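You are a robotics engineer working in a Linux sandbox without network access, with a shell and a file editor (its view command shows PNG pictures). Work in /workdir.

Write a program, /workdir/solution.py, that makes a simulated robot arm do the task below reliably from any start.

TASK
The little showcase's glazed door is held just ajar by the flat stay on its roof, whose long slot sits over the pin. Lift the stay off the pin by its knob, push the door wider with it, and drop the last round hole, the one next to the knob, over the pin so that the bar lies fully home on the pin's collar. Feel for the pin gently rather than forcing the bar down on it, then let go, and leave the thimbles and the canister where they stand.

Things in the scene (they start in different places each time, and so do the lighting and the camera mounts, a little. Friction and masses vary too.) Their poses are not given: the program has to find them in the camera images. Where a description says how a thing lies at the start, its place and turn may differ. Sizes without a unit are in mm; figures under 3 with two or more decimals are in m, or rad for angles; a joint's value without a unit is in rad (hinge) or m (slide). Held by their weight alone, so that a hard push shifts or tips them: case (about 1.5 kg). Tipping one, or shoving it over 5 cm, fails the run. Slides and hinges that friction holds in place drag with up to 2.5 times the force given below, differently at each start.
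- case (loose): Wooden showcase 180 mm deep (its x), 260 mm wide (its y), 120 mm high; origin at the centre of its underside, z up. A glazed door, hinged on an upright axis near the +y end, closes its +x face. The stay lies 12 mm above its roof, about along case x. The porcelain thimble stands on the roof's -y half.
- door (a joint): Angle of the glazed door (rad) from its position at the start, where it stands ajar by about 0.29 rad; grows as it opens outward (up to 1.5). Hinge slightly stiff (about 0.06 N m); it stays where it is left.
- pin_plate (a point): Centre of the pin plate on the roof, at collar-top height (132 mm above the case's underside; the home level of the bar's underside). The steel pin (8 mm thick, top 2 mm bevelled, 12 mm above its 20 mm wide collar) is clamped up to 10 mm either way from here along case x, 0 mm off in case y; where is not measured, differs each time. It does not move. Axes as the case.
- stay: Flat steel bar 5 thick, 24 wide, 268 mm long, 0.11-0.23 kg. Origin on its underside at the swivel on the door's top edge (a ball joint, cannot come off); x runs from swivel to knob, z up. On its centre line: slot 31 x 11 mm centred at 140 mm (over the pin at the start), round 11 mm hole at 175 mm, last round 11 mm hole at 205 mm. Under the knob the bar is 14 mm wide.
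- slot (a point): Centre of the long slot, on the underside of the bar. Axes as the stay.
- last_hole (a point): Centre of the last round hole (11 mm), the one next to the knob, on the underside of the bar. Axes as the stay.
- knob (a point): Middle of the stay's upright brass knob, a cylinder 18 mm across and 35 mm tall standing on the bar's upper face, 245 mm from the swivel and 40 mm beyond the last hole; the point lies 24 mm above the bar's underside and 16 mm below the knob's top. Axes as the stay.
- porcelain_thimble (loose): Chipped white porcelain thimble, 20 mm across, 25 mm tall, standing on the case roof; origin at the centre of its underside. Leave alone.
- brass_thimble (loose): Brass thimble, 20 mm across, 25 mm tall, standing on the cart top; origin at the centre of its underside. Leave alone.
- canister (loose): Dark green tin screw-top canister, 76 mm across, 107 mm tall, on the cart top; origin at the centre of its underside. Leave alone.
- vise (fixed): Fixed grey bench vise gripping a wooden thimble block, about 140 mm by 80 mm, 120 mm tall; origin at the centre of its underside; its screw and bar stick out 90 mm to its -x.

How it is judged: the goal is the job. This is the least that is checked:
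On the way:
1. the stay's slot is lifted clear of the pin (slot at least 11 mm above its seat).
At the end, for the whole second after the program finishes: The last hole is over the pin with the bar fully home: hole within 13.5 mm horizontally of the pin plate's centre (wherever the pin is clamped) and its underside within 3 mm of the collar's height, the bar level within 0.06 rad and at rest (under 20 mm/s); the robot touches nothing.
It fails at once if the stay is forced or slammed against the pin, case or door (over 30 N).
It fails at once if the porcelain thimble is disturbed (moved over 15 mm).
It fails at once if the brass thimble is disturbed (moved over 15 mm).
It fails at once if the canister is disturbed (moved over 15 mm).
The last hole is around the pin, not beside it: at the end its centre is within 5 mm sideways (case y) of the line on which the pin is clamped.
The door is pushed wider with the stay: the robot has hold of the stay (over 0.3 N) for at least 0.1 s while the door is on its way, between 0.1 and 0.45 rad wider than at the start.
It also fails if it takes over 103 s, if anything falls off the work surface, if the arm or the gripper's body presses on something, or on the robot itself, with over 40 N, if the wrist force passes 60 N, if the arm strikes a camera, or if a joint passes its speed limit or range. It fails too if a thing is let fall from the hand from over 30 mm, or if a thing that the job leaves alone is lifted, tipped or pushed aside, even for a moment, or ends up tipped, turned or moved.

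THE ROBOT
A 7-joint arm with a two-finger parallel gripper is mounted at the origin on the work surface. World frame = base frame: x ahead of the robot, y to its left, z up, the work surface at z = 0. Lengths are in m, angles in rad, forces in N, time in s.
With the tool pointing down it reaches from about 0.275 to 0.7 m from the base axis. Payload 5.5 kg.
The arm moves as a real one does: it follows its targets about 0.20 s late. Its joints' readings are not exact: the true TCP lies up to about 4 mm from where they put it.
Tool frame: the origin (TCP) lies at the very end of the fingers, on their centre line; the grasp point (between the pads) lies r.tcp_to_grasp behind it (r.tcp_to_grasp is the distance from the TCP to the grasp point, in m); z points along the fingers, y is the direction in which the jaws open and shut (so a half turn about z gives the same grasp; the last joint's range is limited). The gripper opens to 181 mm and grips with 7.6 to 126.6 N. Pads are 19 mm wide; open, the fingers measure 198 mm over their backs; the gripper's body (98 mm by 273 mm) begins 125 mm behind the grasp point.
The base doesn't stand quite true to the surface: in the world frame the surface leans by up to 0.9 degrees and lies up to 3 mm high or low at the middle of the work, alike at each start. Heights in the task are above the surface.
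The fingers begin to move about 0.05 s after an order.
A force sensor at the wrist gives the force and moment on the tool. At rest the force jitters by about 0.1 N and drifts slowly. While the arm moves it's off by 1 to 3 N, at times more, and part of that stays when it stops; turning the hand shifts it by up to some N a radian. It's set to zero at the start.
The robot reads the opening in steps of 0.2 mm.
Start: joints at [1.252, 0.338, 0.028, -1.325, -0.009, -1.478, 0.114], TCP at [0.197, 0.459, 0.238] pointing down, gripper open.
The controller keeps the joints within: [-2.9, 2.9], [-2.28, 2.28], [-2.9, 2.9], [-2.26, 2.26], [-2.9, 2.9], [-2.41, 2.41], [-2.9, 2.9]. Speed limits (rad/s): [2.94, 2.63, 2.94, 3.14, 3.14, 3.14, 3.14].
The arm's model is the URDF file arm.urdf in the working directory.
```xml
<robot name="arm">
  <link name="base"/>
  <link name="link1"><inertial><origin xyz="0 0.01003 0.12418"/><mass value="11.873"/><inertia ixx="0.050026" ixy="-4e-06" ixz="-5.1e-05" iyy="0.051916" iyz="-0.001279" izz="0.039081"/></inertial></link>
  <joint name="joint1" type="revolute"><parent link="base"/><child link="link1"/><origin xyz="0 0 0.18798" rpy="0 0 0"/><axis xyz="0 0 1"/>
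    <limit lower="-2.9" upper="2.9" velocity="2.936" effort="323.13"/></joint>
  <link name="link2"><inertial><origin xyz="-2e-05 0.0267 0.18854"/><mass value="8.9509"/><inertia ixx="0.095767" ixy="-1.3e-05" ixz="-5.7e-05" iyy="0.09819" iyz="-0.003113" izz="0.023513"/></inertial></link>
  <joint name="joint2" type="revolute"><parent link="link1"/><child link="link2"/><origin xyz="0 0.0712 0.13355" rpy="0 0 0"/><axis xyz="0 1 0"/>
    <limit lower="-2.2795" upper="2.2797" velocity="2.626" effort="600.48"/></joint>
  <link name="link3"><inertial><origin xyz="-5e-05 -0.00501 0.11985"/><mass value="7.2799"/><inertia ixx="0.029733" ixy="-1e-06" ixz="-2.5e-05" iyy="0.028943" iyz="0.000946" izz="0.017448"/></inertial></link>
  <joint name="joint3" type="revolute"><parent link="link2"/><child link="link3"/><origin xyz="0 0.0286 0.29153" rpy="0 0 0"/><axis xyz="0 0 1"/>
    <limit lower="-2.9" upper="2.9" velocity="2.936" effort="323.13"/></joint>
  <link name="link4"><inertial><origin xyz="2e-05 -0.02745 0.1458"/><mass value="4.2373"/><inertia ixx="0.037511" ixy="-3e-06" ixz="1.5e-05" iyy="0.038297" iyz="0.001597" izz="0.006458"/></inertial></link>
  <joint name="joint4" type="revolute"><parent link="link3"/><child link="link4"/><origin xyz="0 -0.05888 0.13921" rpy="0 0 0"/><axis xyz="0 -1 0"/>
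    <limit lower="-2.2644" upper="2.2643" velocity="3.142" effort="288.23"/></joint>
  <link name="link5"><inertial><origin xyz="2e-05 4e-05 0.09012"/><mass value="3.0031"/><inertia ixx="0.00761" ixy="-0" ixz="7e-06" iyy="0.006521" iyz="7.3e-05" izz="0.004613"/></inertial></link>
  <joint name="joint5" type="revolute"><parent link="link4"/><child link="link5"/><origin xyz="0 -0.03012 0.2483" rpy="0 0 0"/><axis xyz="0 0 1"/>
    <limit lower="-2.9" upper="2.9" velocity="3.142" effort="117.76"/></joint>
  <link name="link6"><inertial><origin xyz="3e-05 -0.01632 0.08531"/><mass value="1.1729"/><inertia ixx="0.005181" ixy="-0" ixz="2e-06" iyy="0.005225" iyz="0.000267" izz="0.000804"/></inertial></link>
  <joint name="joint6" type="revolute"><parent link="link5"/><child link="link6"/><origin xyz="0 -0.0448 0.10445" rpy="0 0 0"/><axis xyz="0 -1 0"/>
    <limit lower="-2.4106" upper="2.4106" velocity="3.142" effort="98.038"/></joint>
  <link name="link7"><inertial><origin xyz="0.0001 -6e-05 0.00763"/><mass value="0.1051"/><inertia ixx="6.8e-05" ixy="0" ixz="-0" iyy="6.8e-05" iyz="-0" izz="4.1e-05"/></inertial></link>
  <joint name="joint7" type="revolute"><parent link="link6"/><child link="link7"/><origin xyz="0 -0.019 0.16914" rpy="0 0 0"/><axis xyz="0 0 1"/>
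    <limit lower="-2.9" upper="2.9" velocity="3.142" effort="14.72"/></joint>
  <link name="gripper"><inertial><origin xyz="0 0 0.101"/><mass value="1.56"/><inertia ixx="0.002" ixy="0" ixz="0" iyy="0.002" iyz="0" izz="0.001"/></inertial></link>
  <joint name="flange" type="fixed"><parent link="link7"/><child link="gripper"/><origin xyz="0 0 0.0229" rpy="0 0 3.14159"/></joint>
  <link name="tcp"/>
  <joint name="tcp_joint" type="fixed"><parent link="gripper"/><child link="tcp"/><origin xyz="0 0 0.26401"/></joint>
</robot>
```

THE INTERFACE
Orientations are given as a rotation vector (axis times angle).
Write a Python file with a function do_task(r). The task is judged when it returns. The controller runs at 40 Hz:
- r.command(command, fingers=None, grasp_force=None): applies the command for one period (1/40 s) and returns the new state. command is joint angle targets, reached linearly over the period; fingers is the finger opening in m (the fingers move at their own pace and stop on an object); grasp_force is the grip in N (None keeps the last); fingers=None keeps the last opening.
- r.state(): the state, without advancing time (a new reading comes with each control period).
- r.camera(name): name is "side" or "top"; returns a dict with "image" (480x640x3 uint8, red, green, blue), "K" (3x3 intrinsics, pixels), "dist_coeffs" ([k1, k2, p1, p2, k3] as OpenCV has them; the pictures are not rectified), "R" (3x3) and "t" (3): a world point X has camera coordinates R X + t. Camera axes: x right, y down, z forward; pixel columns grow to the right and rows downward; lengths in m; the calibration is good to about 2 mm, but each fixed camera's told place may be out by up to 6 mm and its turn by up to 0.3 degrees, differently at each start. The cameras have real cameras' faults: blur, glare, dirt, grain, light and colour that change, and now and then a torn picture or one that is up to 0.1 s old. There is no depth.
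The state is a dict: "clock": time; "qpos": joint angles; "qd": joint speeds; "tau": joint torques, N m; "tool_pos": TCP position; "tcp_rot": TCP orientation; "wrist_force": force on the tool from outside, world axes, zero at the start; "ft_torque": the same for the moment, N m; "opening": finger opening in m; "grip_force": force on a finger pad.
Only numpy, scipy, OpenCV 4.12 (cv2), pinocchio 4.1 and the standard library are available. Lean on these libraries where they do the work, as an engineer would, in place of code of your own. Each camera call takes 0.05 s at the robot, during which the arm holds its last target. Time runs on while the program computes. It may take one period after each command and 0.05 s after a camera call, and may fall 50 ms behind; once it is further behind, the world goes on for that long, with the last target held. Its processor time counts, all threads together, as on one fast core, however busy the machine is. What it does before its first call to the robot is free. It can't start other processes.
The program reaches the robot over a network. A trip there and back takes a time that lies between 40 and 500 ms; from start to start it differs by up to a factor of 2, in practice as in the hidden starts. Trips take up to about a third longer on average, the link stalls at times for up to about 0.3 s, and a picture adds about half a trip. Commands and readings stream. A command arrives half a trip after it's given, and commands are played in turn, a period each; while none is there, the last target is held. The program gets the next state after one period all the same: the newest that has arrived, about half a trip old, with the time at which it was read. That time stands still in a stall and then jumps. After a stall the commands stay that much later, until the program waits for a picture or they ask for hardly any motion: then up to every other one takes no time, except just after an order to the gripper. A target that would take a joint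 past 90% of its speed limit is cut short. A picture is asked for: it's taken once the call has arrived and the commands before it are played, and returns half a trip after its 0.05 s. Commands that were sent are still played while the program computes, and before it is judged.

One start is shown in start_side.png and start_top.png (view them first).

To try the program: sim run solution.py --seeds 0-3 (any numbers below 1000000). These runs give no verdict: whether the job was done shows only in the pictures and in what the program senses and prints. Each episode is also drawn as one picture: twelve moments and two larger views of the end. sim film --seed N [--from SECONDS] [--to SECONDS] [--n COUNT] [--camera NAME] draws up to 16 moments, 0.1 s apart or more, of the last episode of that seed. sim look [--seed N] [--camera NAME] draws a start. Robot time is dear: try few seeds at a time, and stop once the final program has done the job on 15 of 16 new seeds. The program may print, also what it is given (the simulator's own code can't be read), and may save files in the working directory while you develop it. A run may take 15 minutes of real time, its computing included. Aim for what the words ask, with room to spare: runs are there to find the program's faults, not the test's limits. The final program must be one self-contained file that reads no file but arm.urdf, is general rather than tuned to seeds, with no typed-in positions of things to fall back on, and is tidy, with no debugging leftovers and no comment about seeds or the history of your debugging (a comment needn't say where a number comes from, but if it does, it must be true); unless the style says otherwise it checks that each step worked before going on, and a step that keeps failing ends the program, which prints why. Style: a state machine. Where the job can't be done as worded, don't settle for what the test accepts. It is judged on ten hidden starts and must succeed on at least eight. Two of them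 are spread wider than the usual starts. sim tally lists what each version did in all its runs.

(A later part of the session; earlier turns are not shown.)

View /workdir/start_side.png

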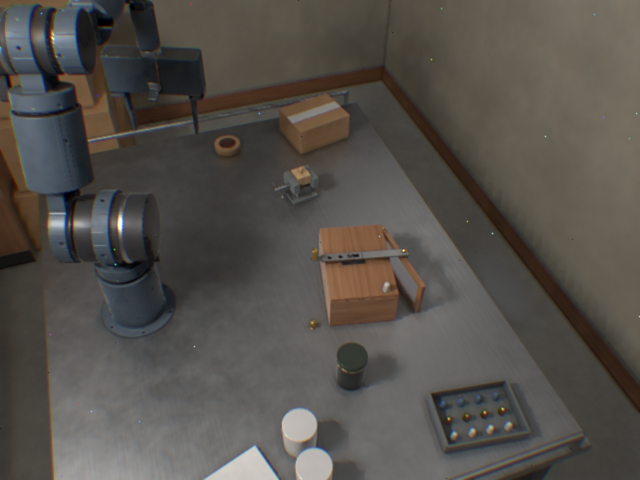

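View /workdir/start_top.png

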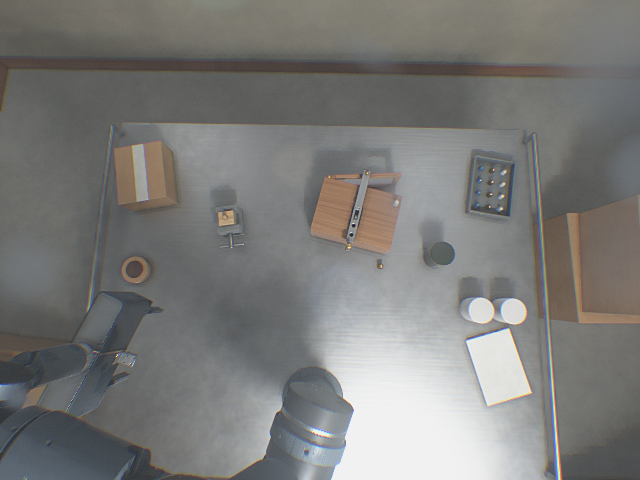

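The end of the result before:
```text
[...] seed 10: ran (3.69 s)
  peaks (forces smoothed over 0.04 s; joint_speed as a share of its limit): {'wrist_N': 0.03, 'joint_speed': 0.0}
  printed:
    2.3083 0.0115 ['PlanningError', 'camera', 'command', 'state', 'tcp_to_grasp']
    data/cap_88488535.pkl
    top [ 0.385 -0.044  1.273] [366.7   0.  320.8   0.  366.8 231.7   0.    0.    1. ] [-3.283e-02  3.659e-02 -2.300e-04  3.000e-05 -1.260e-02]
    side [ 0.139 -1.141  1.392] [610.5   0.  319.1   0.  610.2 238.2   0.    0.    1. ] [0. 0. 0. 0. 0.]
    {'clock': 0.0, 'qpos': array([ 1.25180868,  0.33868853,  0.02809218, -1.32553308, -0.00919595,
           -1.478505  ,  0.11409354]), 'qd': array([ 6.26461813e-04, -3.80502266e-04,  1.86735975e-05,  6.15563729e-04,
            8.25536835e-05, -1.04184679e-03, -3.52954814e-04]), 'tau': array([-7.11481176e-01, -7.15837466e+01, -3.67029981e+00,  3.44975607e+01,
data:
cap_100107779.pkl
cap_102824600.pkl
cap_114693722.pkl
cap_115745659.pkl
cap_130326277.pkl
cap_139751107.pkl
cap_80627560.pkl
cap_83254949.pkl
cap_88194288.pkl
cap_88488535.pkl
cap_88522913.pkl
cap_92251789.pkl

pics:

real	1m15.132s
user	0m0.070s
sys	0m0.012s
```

```bash
cd /workdir; i=0; for f in $(ls -tr data/cap_*); do mv $f data/s$i.pkl; i=$((i+1)); done; cat > m.py <<'E'
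import cv2,numpy as np,pickle
for c in ('top','side'):
    t=[]
    for i in range(12):
        d=pickle.load(open(f'data/s{i}.pkl','rb'))
        im=np.median([k['image'] for k in d[c]],0).astype(np.uint8)[...,::-1]
        im=im[110:310,230:450] if c=='top' else im[170:370,260:480]
        t.append(cv2.resize(im,None,fx=2.2,fy=2.2,interpolation=cv2.INTER_CUBIC))
    cv2.imwrite(f'm_{c}.png',np.vstack([np.hstack(t[j:j+4]) for j in (0,4,8)]))
E
python m.py
```

View /workdir/m_top.png

View /workdir/m_side.png

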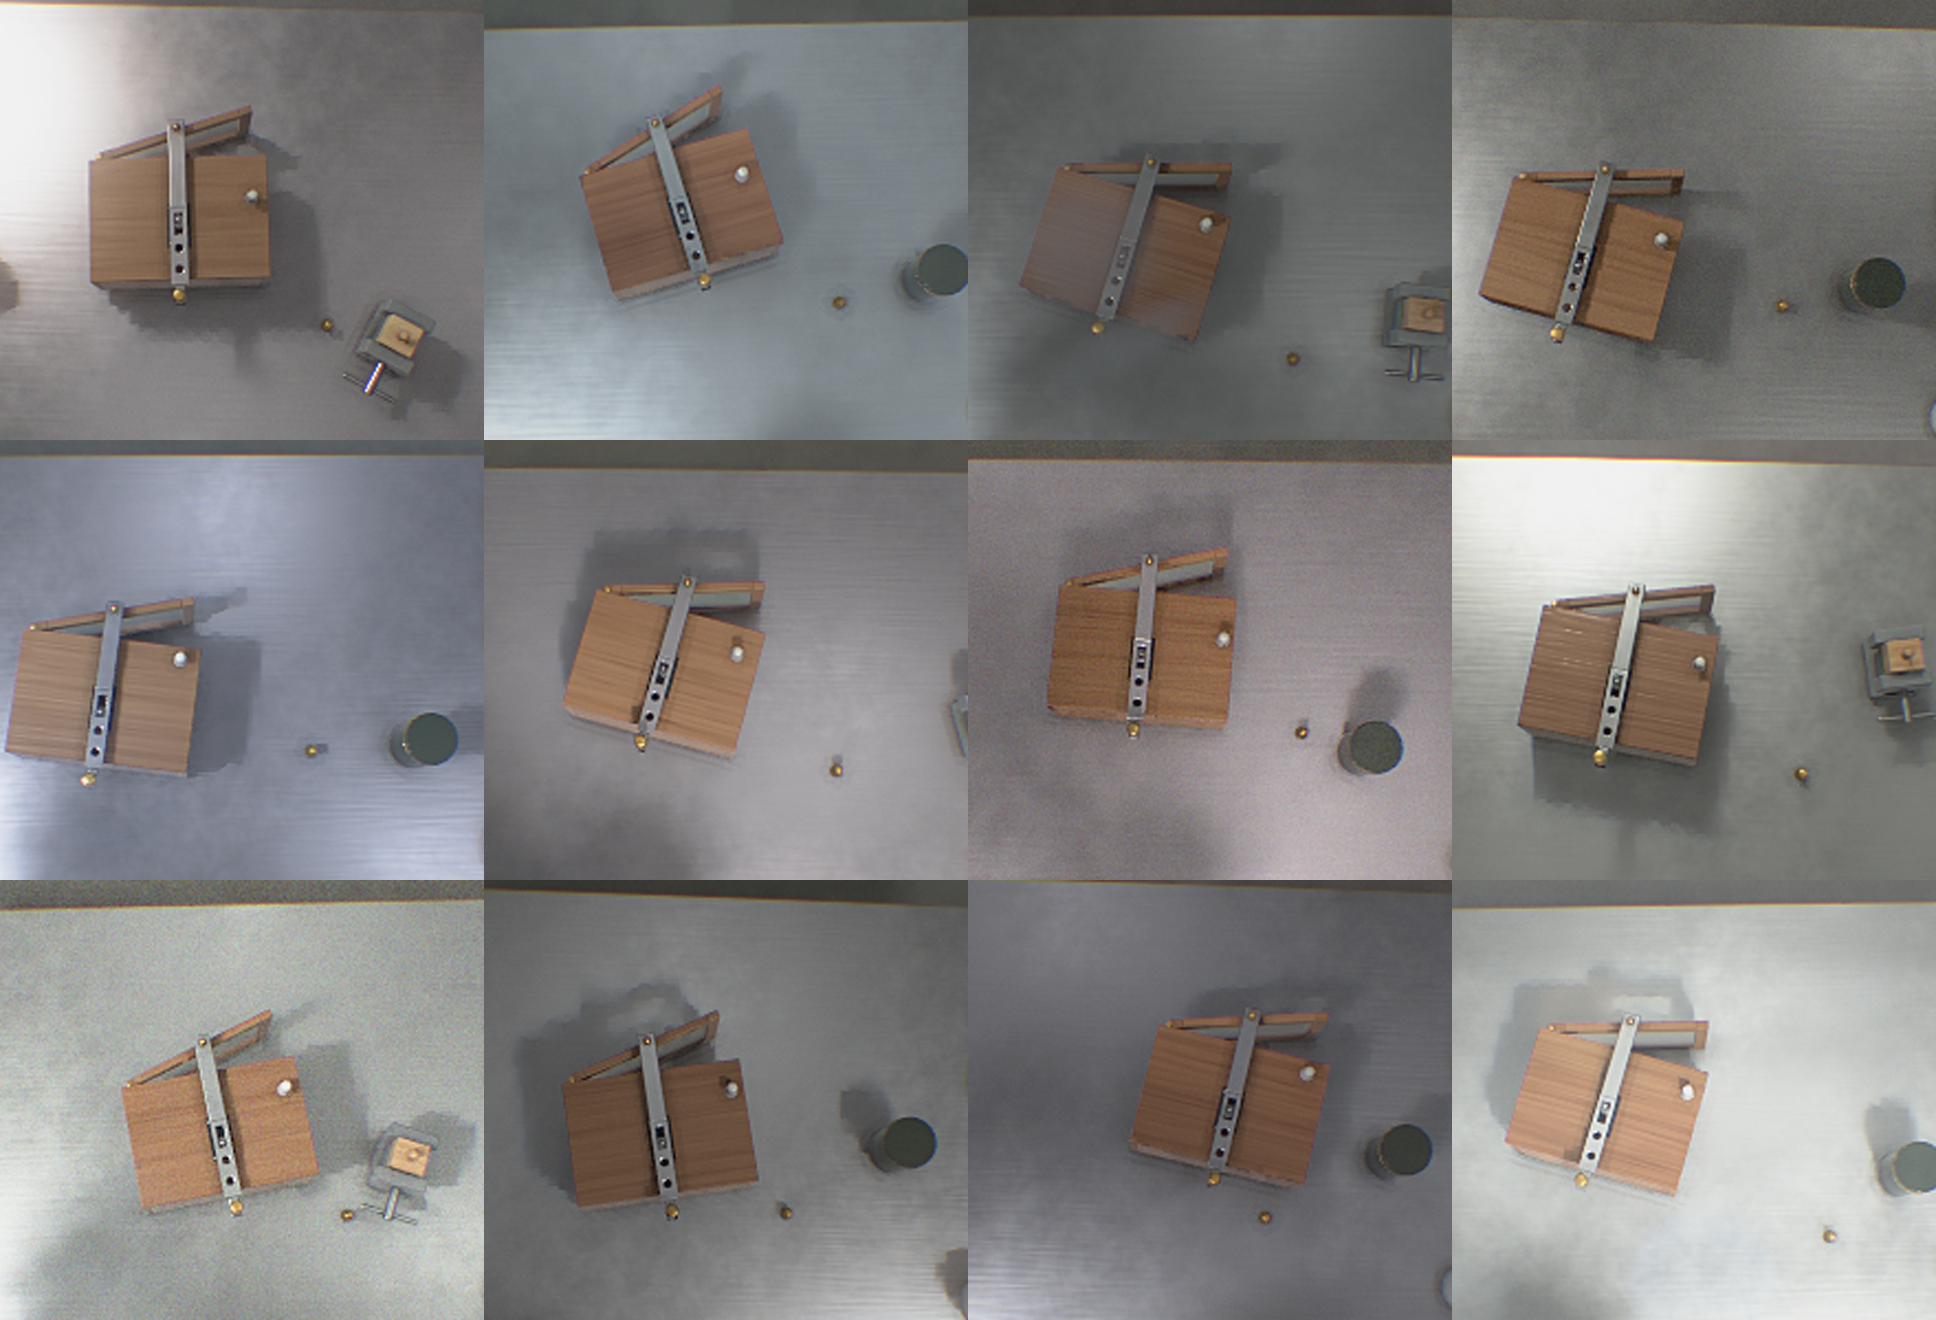

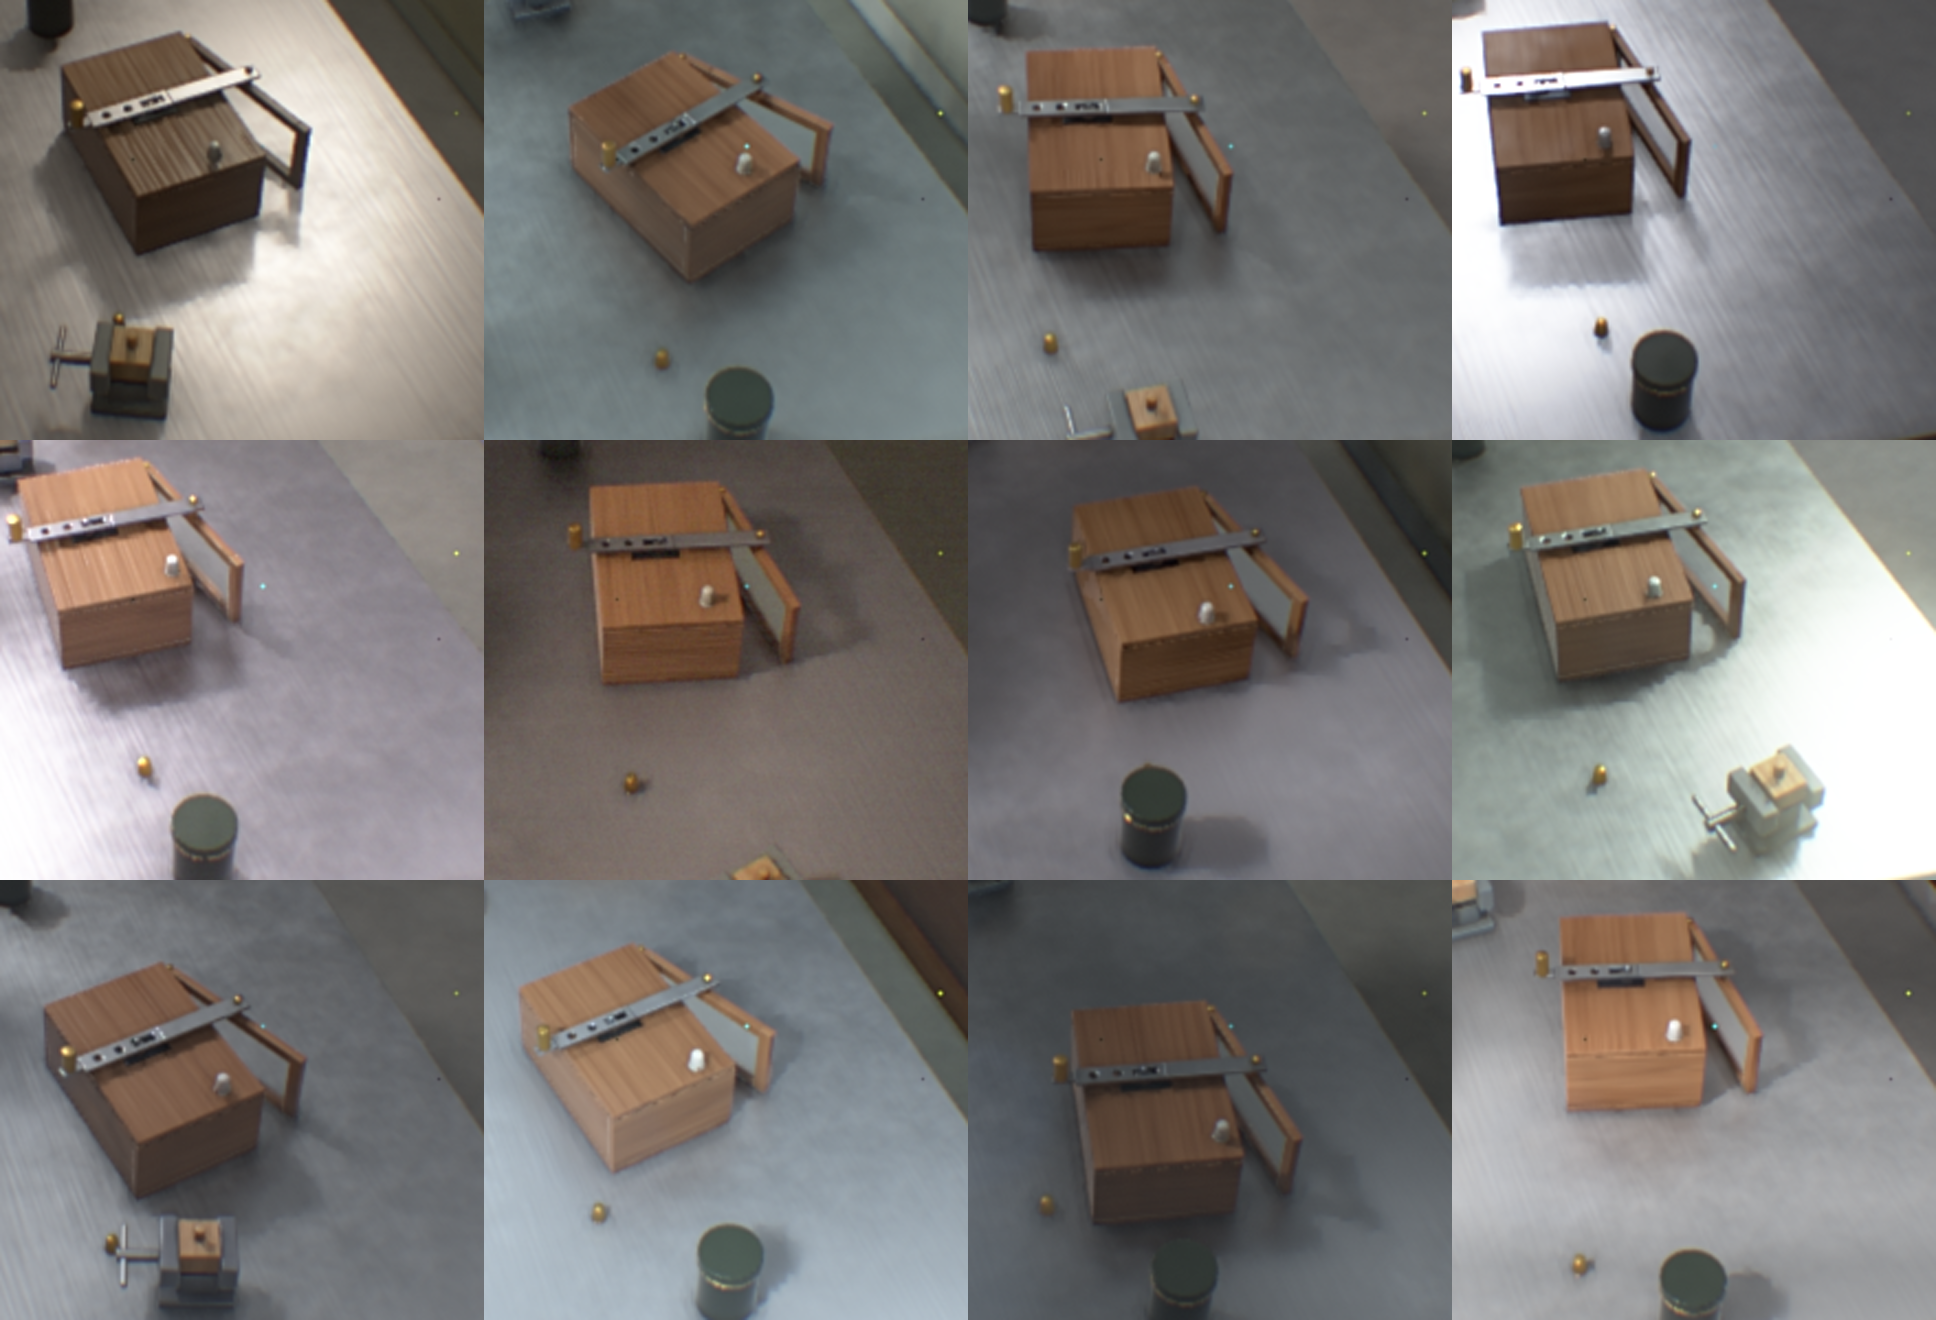

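```bash
cd /workdir; cat > v0.py <<'E'
import cv2,numpy as np,pickle
from scipy.optimize import least_squares, minimize
from scipy.ndimage import map_coordinates
def load(i,c):
    d=pickle.load(open(f'data/s{i}.pkl','rb'))
    k=dict(d[c][0]); k['image']=np.median([k['image'] for k in d[c]],0).astype(np.float32); return k
def proj(k,P):
    P=np.asarray(P,float); return cv2.projectPoints(P.reshape(-1,3),cv2.Rodrigues(np.array(k['R']))[0],np.array(k['t']),np.array(k['K']),np.array(k['dist_coeffs']))[0].reshape(P.shape[:-1]+(2,))
def W(p,P):
    c,s=np.cos(p[2]),np.sin(p[2]); return np.asarray(P)@np.array([[c,s,0],[-s,c,0],[0,0,1]])+[p[0],p[1],0]
def wood(k):
    im=k['image']+8; w=(im[...,0]-im[...,2])/im.sum(2); return w-np.median(w)
def rect(k,p,z,im=None,res=.0005):
    X,Y=np.meshgrid(np.arange(-.16,.2,res),np.arange(.16,-.16,-res))
    u=proj(k,W(p,np.stack([X,Y,X*0+z],-1))).astype(np.float32)
    return cv2.remap(k['image'] if im is None else im,u[...,0],u[...,1],cv2.INTER_CUBIC)
def coarse(k):
    res=.004
    X,Y=np.meshgrid(np.arange(.1,.95,res),np.arange(-.5,.5,res))
    u=proj(k,np.stack([X,Y,X*0+.12],-1)).astype(np.float32)
    w=np.clip(cv2.remap(wood(k),u[...,0],u[...,1],cv2.INTER_LINEAR),0,.1)
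    g=np.arange(-50,51)*res; A,B=np.meshgrid(g,g); best=(-9,)
    for a in np.arange(-1,1,.03):
        x=A*np.cos(a)+B*np.sin(a); y=-A*np.sin(a)+B*np.cos(a)
        T=((abs(x)<.09)&(abs(y)<.13)&(abs(y)>.012)).astype(np.float32)
        m=cv2.matchTemplate(w,T,cv2.TM_CCOEFF_NORMED); _,v,_,l=cv2.minMaxLoc(m)
        if v>best[0]: best=(v,X[l[1]+50,l[0]+50],Y[l[1]+50,l[0]+50],a)
    return best
def fine(k,p,c):
    g=cv2.GaussianBlur(np.log(k['image']+15),(0,0),.6)
    E=[((.09,.13,.12),(-.09,.13,.12)),((.09,-.13,.12),(-.09,-.13,.12)),((-.09,.13,.12),(-.09,.03,.12)),((-.09,-.13,.12),(-.09,-.03,.12)),((.09,-.13,.12),(.09,-.03,.12))]
    if c=='side': E+=[((.09,-.13,0),(-.09,-.13,0)),((.09,-.13,0),(.09,-.13,.12)),((-.09,-.13,0),(-.09,-.13,.12))]
    E=np.array(E); t=np.linspace(.05,.95,25)[None,:,None]; P=E[:,:1]*(1-t)+E[:,1:]*t
    def f(p):
        u=proj(k,W(p,P)); d=u[:,-1]-u[:,0]; n=(d[:,::-1]*[1,-1]/np.linalg.norm(d,axis=1)[:,None])[:,None]
        s=lambda v:np.stack([map_coordinates(g[...,j],[v[...,1],v[...,0]],order=1) for j in range(3)],-1)
        return -np.sqrt(np.linalg.norm((s(u+n)-s(u-n)).mean(1),axis=-1)).sum()
    rs=[minimize(f,q,method='Nelder-Mead',options=dict(initial_simplex=q+np.vstack([np.zeros(3),np.diag([.003,.003,.02])]),xatol=1e-4)) for q in [np.array(p)+[a,b,0] for a in(-.006,0,.006) for b in (-.006,0,.006)]]
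    return min(rs,key=lambda r:r.fun).x
if __name__=='__main__':
    acc={}; PP=[]
    for i in range(12):
        k=load(i,'top'); b=coarse(k); p=fine(k,b[1:],'top'); k2=load(i,'side'); p2=fine(k2,p,'side')
        print(i,np.round(b,3),np.round(p,4),np.round((p2-p)*1000,1)); PP.append((p,p2))
        for n,kk,pp,z in (('t12',k,p,.12),('t137',k,p,.137),('s12',k2,p2,.12),('s137',k2,p2,.137)): acc.setdefault(n,[]).append(rect(kk,pp,z))
    pickle.dump(PP,open('pp.pkl','wb'))
    o=[]
    for n in acc:
        a=np.clip(np.mean(acc[n],0)*1.3,0,255).astype(np.uint8)[...,::-1].copy()
        for x in range(0,720,40):
            for y in range(0,640,40): cv2.circle(a,(x,y),1,(0,255,0) if x==320 or y==320 else (255,0,0),-1)
        o.append(a)
    cv2.imwrite('z.png',np.vstack([np.hstack(o[:2]),np.hstack(o[2:])]))
    cv2.imwrite('z2.png',np.vstack([np.hstack([np.clip(acc['t137'][i+j][240:400],0,255)[...,::-1] for j in (0,6)]) for i in range(6)]))
E
python v0.py
```

View /workdir/z.png

View /workdir/z2.png

```text
0 [0.913 0.572 0.016 0.05 ] [0.5733 0.0159 0.0499] [ -2.5  -6.1 -16.5]
1 [ 0.907  0.6   -0.024  0.26 ] [ 0.6014 -0.0245  0.2671] [  0.8 -18.8   1.9]
2 [ 0.801  0.544  0.016 -0.31 ] [ 0.5422  0.0172 -0.2863] [ -8.9  -4.2 -11.2]
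3 [ 0.885  0.532  0.06  -0.25 ] [ 0.5354  0.0599 -0.2511] [-1.2  6.4  3.9]
4 [ 0.907  0.52   0.096 -0.13 ] [ 0.5208  0.0984 -0.1265] [-0.9  3.7  1.9]
5 [ 0.902  0.576  0.008 -0.25 ] [ 0.5761  0.0058 -0.26  ] [-2.8 -0.6 28.7]
6 [ 0.871  0.6   -0.008 -0.07 ] [ 0.6042 -0.0068 -0.0887] [5.5 2.2 5. ]
7 [ 0.922  0.552  0.028 -0.16 ] [ 0.5535  0.0295 -0.1638] [-7.4  3.1  5.9]
8 [ 0.911  0.548 -0.064  0.17 ] [ 0.5499 -0.0637  0.1603] [-14.8   1.4  -8.3]
9 [ 0.91   0.54  -0.012  0.17 ] [ 0.5387 -0.0126  0.1647] [ -6.7 -12.8  12.4]
10 [ 0.903  0.564 -0.136 -0.22 ] [ 0.5629 -0.1345 -0.221 ] [-2.1  7.9  5. ]
11 [ 0.904  0.572  0.044 -0.28 ] [ 0.5738  0.0444 -0.2802] [ 7.   1.8 -4.6]
[ WARN:0@45.081] global loadsave.cpp:1063 imwrite_ Unsupported depth image for selected encoder is fallbacked to CV_8U.
```

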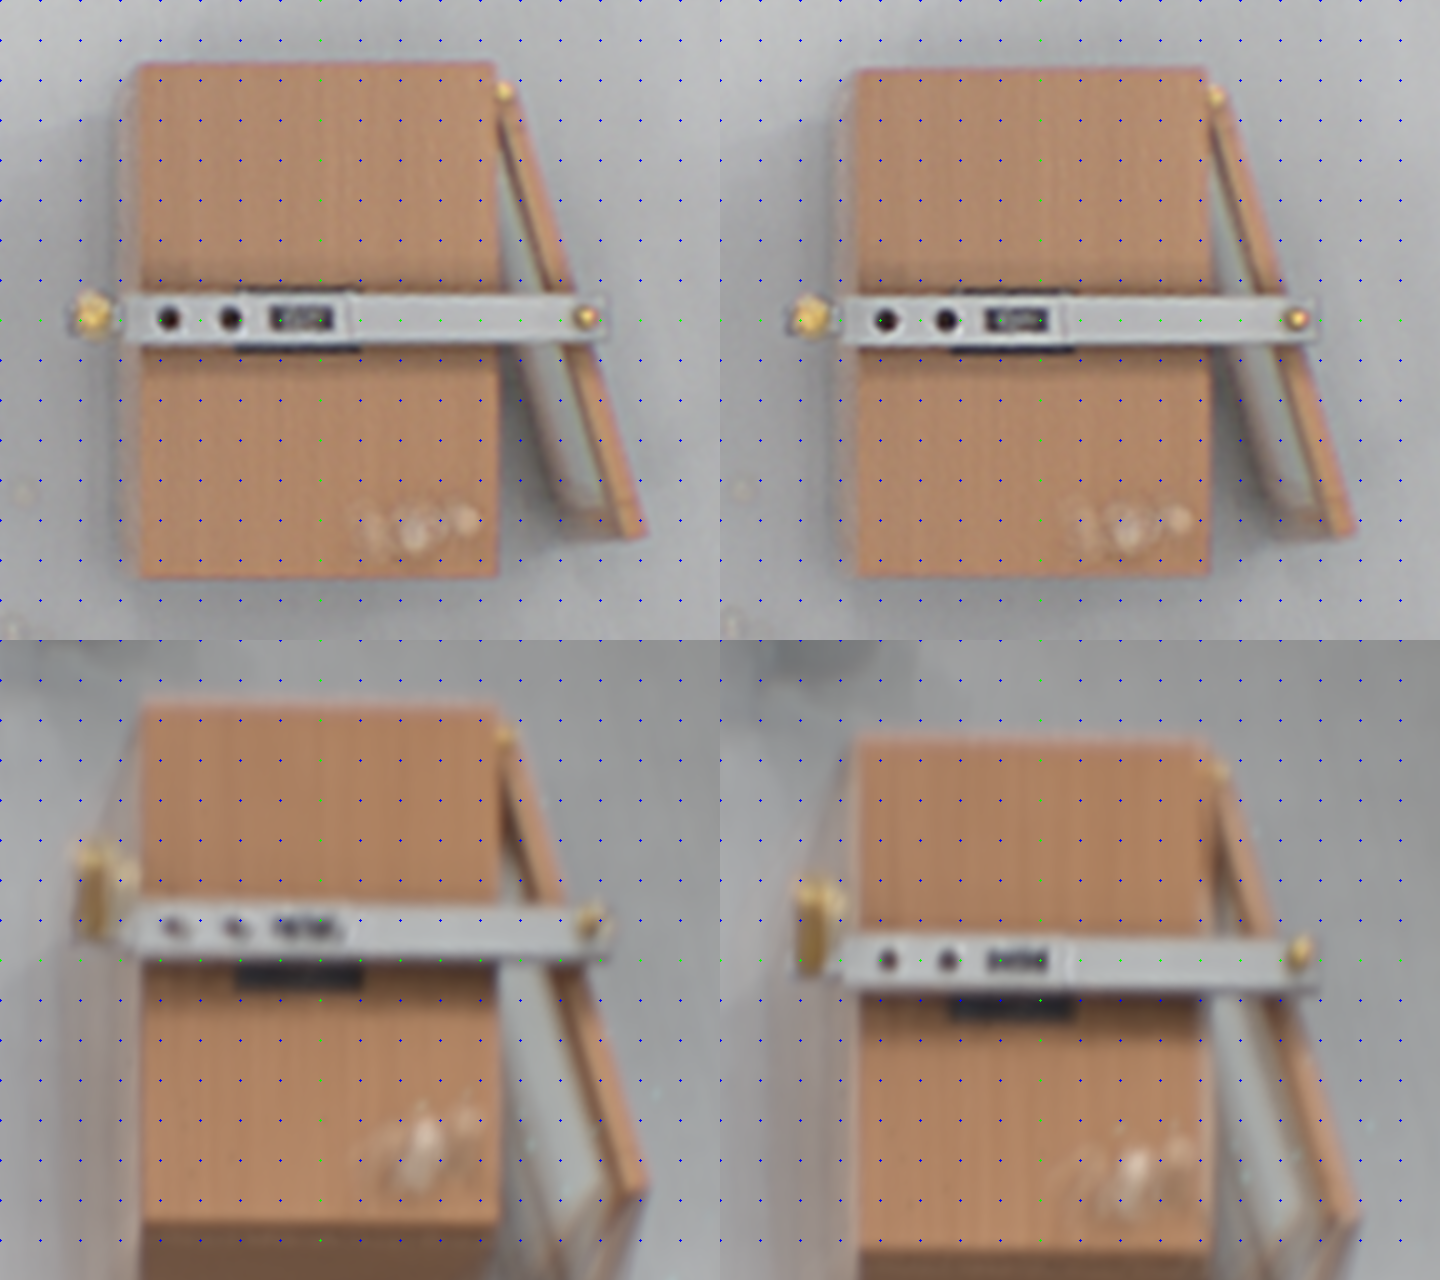

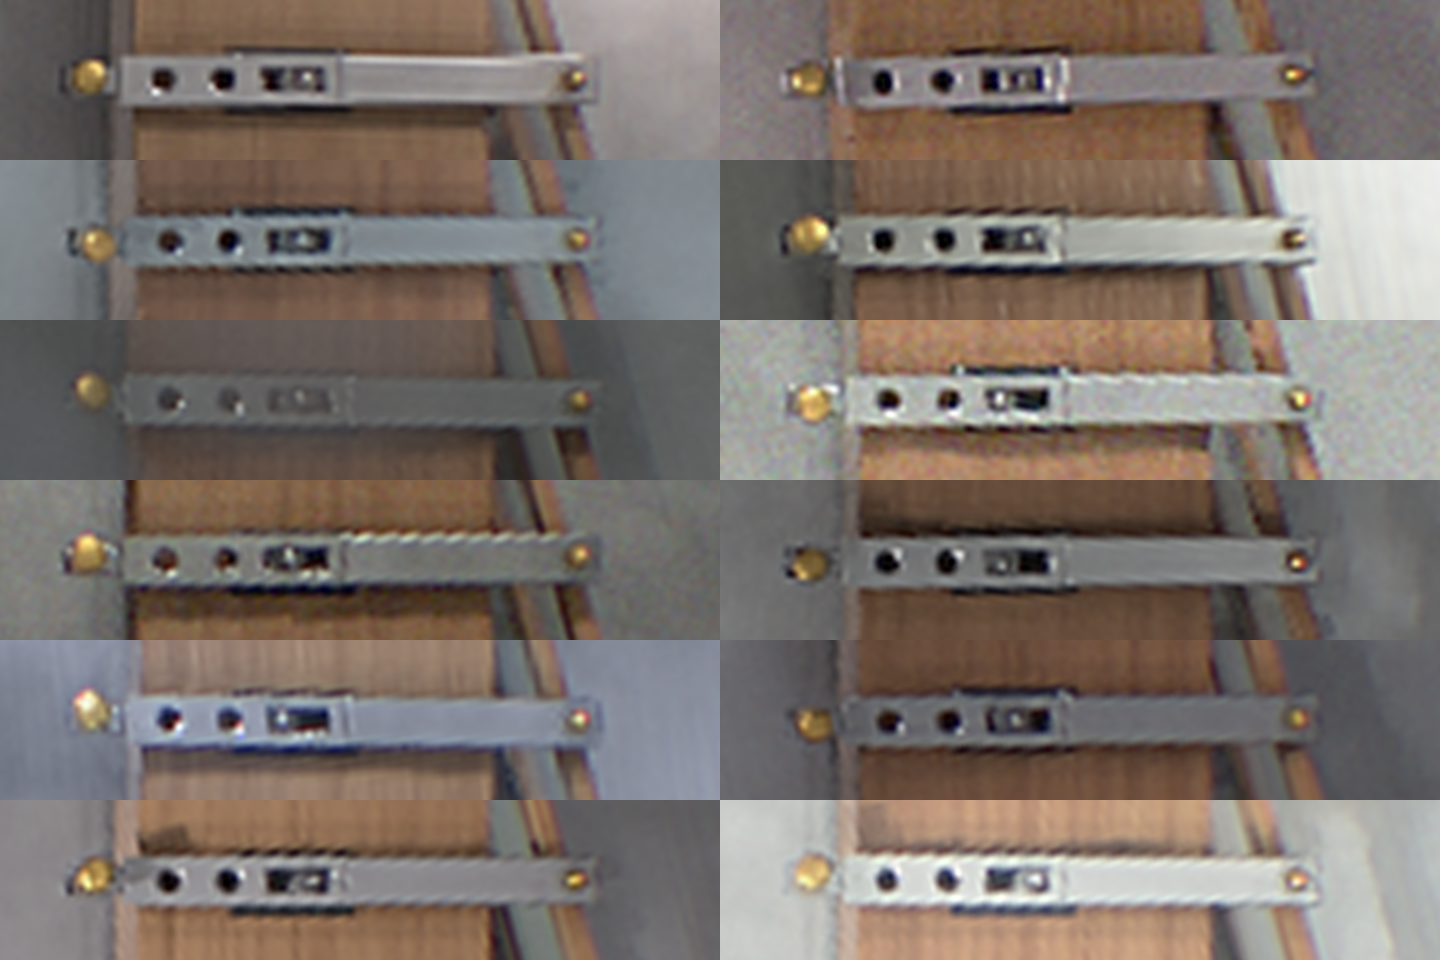

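```bash
cd /workdir; cat > vis.py <<'E'
import cv2
import numpy as np
from scipy.optimize import minimize
cv2.setNumThreads(1)

# The showcase, in its own frame (m, rad).
CASE_HALF = np.array([0.090, 0.130])
ROOF_Z = 0.120
HINGE = np.array([0.0935, 0.115])
SWIVEL_RADIUS = 0.120
DOOR_LENGTH = 0.232
DOOR_AJAR = 0.29
PLATE_X = -0.012
BAR_Z = 0.132
BAR_TOP = 0.137
KNOB_TOP = 0.172
SLOT_AT, MID_HOLE_AT, LAST_HOLE_AT, KNOB_AT = 0.140, 0.175, 0.205, 0.245
KNOB_RADIUS = 0.009

def heading(angle):
    return np.array([np.cos(angle), np.sin(angle)])

def place(points, x, y, yaw):
    c, s = np.cos(yaw), np.sin(yaw)
    return points @ np.array([[c, s, 0], [-s, c, 0], [0, 0, 1]]) + [x, y, 0]

def swivel_at(door):
    return HINGE + SWIVEL_RADIUS * heading(door - np.pi / 2)

def box(xs, ys, zs):
    return np.array([[x, y, z] for x in xs for y in ys for z in zs])

def cylinder(x, radius, zs):
    return np.array([[x + radius * np.cos(a), radius * np.sin(a), z]
                     for a in np.arange(10) * np.pi / 5 for z in zs])

class View:
    def __init__(self, shots):
        shot = shots[0]
        self.K, self.dist = np.array(shot["K"], float), np.array(shot["dist_coeffs"], float)
        self.R, self.t = np.array(shot["R"], float), np.array(shot["t"], float)
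        self.rvec = cv2.Rodrigues(self.R)[0]
        self.centre = -self.R.T @ self.t
        image = np.median([s["image"] for s in shots], axis=0).astype(np.float32) + 8
        red, green, blue = cv2.split(image)
        total = red + green + blue
        self.features = cv2.merge([(red - blue) / total, (2 * green - red - blue) / total, 0.06 * np.log(total)])
        self.warmth = self.features[..., 0] - np.median(self.features[..., 0])

    def project(self, points):
        pixels = cv2.projectPoints(points.reshape(-1, 3), self.rvec, self.t, self.K, self.dist)[0]
        return pixels.reshape(points.shape[:-1] + (2,))

def find_roof(view):
    cell, half = 0.005, 40
    x, y = np.meshgrid(np.arange(0.1, 1.0, cell), np.arange(-0.55, 0.55, cell))
    pixels = view.project(np.dstack([x, y, np.full_like(x, ROOF_Z)])).astype(np.float32)
    plan = np.clip(cv2.remap(view.warmth, pixels, None, cv2.INTER_LINEAR), 0, 0.1)
    u, v = np.meshgrid(*[np.arange(-half, half + 1) * cell] * 2)
    best = (-1.0, None)
    for yaw in np.arange(-1.3, 1.3, 0.04):
        a, b = u * np.cos(yaw) + v * np.sin(yaw), v * np.cos(yaw) - u * np.sin(yaw)
        roof = (abs(a) < CASE_HALF[0]) & (abs(b) < CASE_HALF[1]) & (abs(b) > 0.012)
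        _, score, _, (col, row) = cv2.minMaxLoc(cv2.matchTemplate(plan, roof.astype(np.float32), cv2.TM_CCOEFF_NORMED))
        if score > best[0]:
            best = (score, np.array([x[0, col + half], y[row + half, 0], yaw]))
    return best

WALL, END, ROOF, FRAME, PLATE, BAR, HOLE, BRASS = range(1, 9)
hx, hy = CASE_HALF
CASE_PARTS = [(WALL, box([-hx, hx], [-hy, hy], [0, ROOF_Z])), (END, box([-hx, hx], [-hy], [0, ROOF_Z])),
              (ROOF, box([-hx, hx], [-hy, hy], [ROOF_Z])),
              (PLATE, box([PLATE_X - 0.031, PLATE_X + 0.031], [-0.016, 0.016], [ROOF_Z, ROOF_Z + 0.003]))]
DOOR_PARTS = [(FRAME, box([0, DOOR_LENGTH], [-0.006, 0.006], [0.106, ROOF_Z])),
              (FRAME, box([DOOR_LENGTH - 0.014, DOOR_LENGTH], [-0.006, 0.006], [0.004, ROOF_Z]))]
STAY_PARTS = [(BAR, box([-0.010, 0.228], [-0.012, 0.012], [BAR_Z, BAR_TOP])),
              (HOLE, box([SLOT_AT - 0.0155, SLOT_AT + 0.0155], [-0.0055, 0.0055], [BAR_TOP])),
              (HOLE, cylinder(MID_HOLE_AT, 0.0055, [BAR_TOP])), (HOLE, cylinder(LAST_HOLE_AT, 0.0055, [BAR_TOP])),
              (BRASS, cylinder(0, 0.005, [BAR_TOP, BAR_TOP + 0.006])),
              (BRASS, cylinder(KNOB_AT, KNOB_RADIUS, [BAR_TOP, KNOB_TOP]))]

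def model_parts(door):
    swivel = swivel_at(door)
    stay_yaw = np.arctan2(-swivel[1], PLATE_X - swivel[0])
    return ([(k, place(p, *HINGE, door - np.pi / 2)) for k, p in DOOR_PARTS] + CASE_PARTS
            + [(k, place(p, *swivel, stay_yaw)) for k, p in STAY_PARTS])

def fit_case(view, guess, dbg=None):
    fine = 4
    outline = view.project(place(np.vstack([p for _, p in model_parts(DOOR_AJAR)]), *guess))
    low = np.maximum(outline.min(axis=(0)).astype(int) - 12, 0)
    high = np.minimum(outline.max(axis=0).astype(int) + 13, view.warmth.shape[::-1])
    seen = view.features[low[1]:high[1], low[0]:high[0]]
    size = seen.shape[1::-1]
    band = lambda im: cv2.GaussianBlur(im, (0, 0), 0.5) - cv2.GaussianBlur(im, (0, 0), 3.0)
    target = band(seen).reshape(-1, 3)

    def misfit(p):
        canvas = np.zeros((size[1] * fine, size[0] * fine), np.uint8)
        parts = model_parts(p[3])
        pixels = view.project(place(np.vstack([q for _, q in parts]), *p[:3]))
        pixels = np.rint(((pixels - low + 0.5) * fine - 0.5) * 16).astype(np.int32)
        for (label, _), corners in zip(parts, np.split(pixels, np.cumsum([len(q) for _, q in parts]))):
            cv2.fillConvexPoly(canvas, cv2.convexHull(corners), label, shift=4)
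        layers = cv2.merge([cv2.resize(cv2.compare(canvas, k, cv2.CMP_EQ), size, interpolation=cv2.INTER_AREA) for k in range(1, 9)]).astype(np.float32)
        layers = band(cv2.GaussianBlur(layers, (0, 0), 0.7)).reshape(-1, 8)
        colours = np.linalg.lstsq(layers.T @ layers, layers.T @ target, rcond=None)[0]
        if dbg is not None: dbg[:]=[target.reshape(seen.shape),(layers@colours).reshape(seen.shape)]
        return np.sum((target - layers @ colours) ** 2) / np.sum(target ** 2)

    p = np.append(guess, DOOR_AJAR)
    for step in (1.0, 0.3):
        simplex = p + np.vstack([np.zeros(4), step * np.diag([0.006, 0.006, 0.03, 0.04])])
        fit = minimize(misfit, p, method="Nelder-Mead", options=dict(initial_simplex=simplex, xatol=1e-3, fatol=3e-4, maxfev=110))
        p = fit.x
    return 1 - fit.fun, p
E
cat > tv.py <<'E'
import os; os.environ['OPENBLAS_NUM_THREADS']='1'
from vis import *
import pickle,time
o=[]
for i in range(12):
    d=pickle.load(open(f'data/s{i}.pkl','rb')); t=time.process_time()
    a,b=View(d['top']),View(d['side']); s,g=find_roof(a); t1=time.process_time()-t
    d1=[];d2=[]
    s1,p1=fit_case(a,g,d1); s2,p2=fit_case(b,p1[:3],d2)
    print(i,'%.2f %.2f %.2f'%(s,s1,s2),np.round(p1,4),np.round((p2-p1)*1000,1),'%.1f %.1f'%(t1,time.process_time()-t))
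    if i<4: o.append(np.hstack([cv2.resize(np.clip(128+x*2000,0,255).astype(np.uint8),(400,330)) for x in d1+d2]))
cv2.imwrite('z.png',np.vstack(o))
E
python tv.py
```

View /workdir/z.png

```text
0 0.91 0.52 0.22 [0.5706 0.0154 0.0501 0.2874] [ -0.8  -5.7 -24.1  35.2] 0.3 10.9
1 0.91 0.64 0.10 [ 0.6015 -0.0244  0.2715  0.2849] [-2.3  8.5  2.3  9.3] 0.3 10.2
2 0.80 0.61 0.60 [ 0.5431  0.0168 -0.2968  0.2825] [-8.6 -3.7 -6.4 -4.3] 0.3 11.5
3 0.88 0.48 0.34 [ 0.5348  0.0598 -0.2469  0.2864] [  0.9   5.7   3.1 -16.5] 0.3 9.5
4 0.90 0.51 0.51 [ 0.5214  0.0975 -0.135   0.287 ] [-0.   5.  -2.7  1.3] 0.2 9.2
5 0.90 0.63 0.55 [ 0.5757  0.0057 -0.2563  0.2843] [-0.3 -0.9  5.3 -5.3] 0.2 8.6
6 0.88 0.41 0.62 [ 0.6012 -0.0064 -0.0743  0.2897] [ 7.   3.  -9.  -2.8] 0.3 10.0
7 0.92 0.46 0.58 [ 0.5511  0.0296 -0.1647  0.2812] [-3.7  3.2 -3.6 -4.9] 0.5 9.6
8 0.90 0.38 0.60 [ 0.5496 -0.0633  0.162   0.2915] [-15.9   1.2   1.6 -13.6] 0.2 11.4
9 0.91 0.60 0.71 [ 0.5381 -0.0133  0.1685  0.2871] [ -4.7 -11.   -4.4  -5.4] 0.2 8.8
10 0.90 0.60 0.62 [ 0.5629 -0.1344 -0.2191  0.2941] [ -2.3   8.    6.9 -10.5] 0.3 9.5
11 0.90 0.64 0.71 [ 0.5731  0.0445 -0.283   0.2861] [ 8.6  3.3 -1.8 -2.7] 0.3 8.5
```

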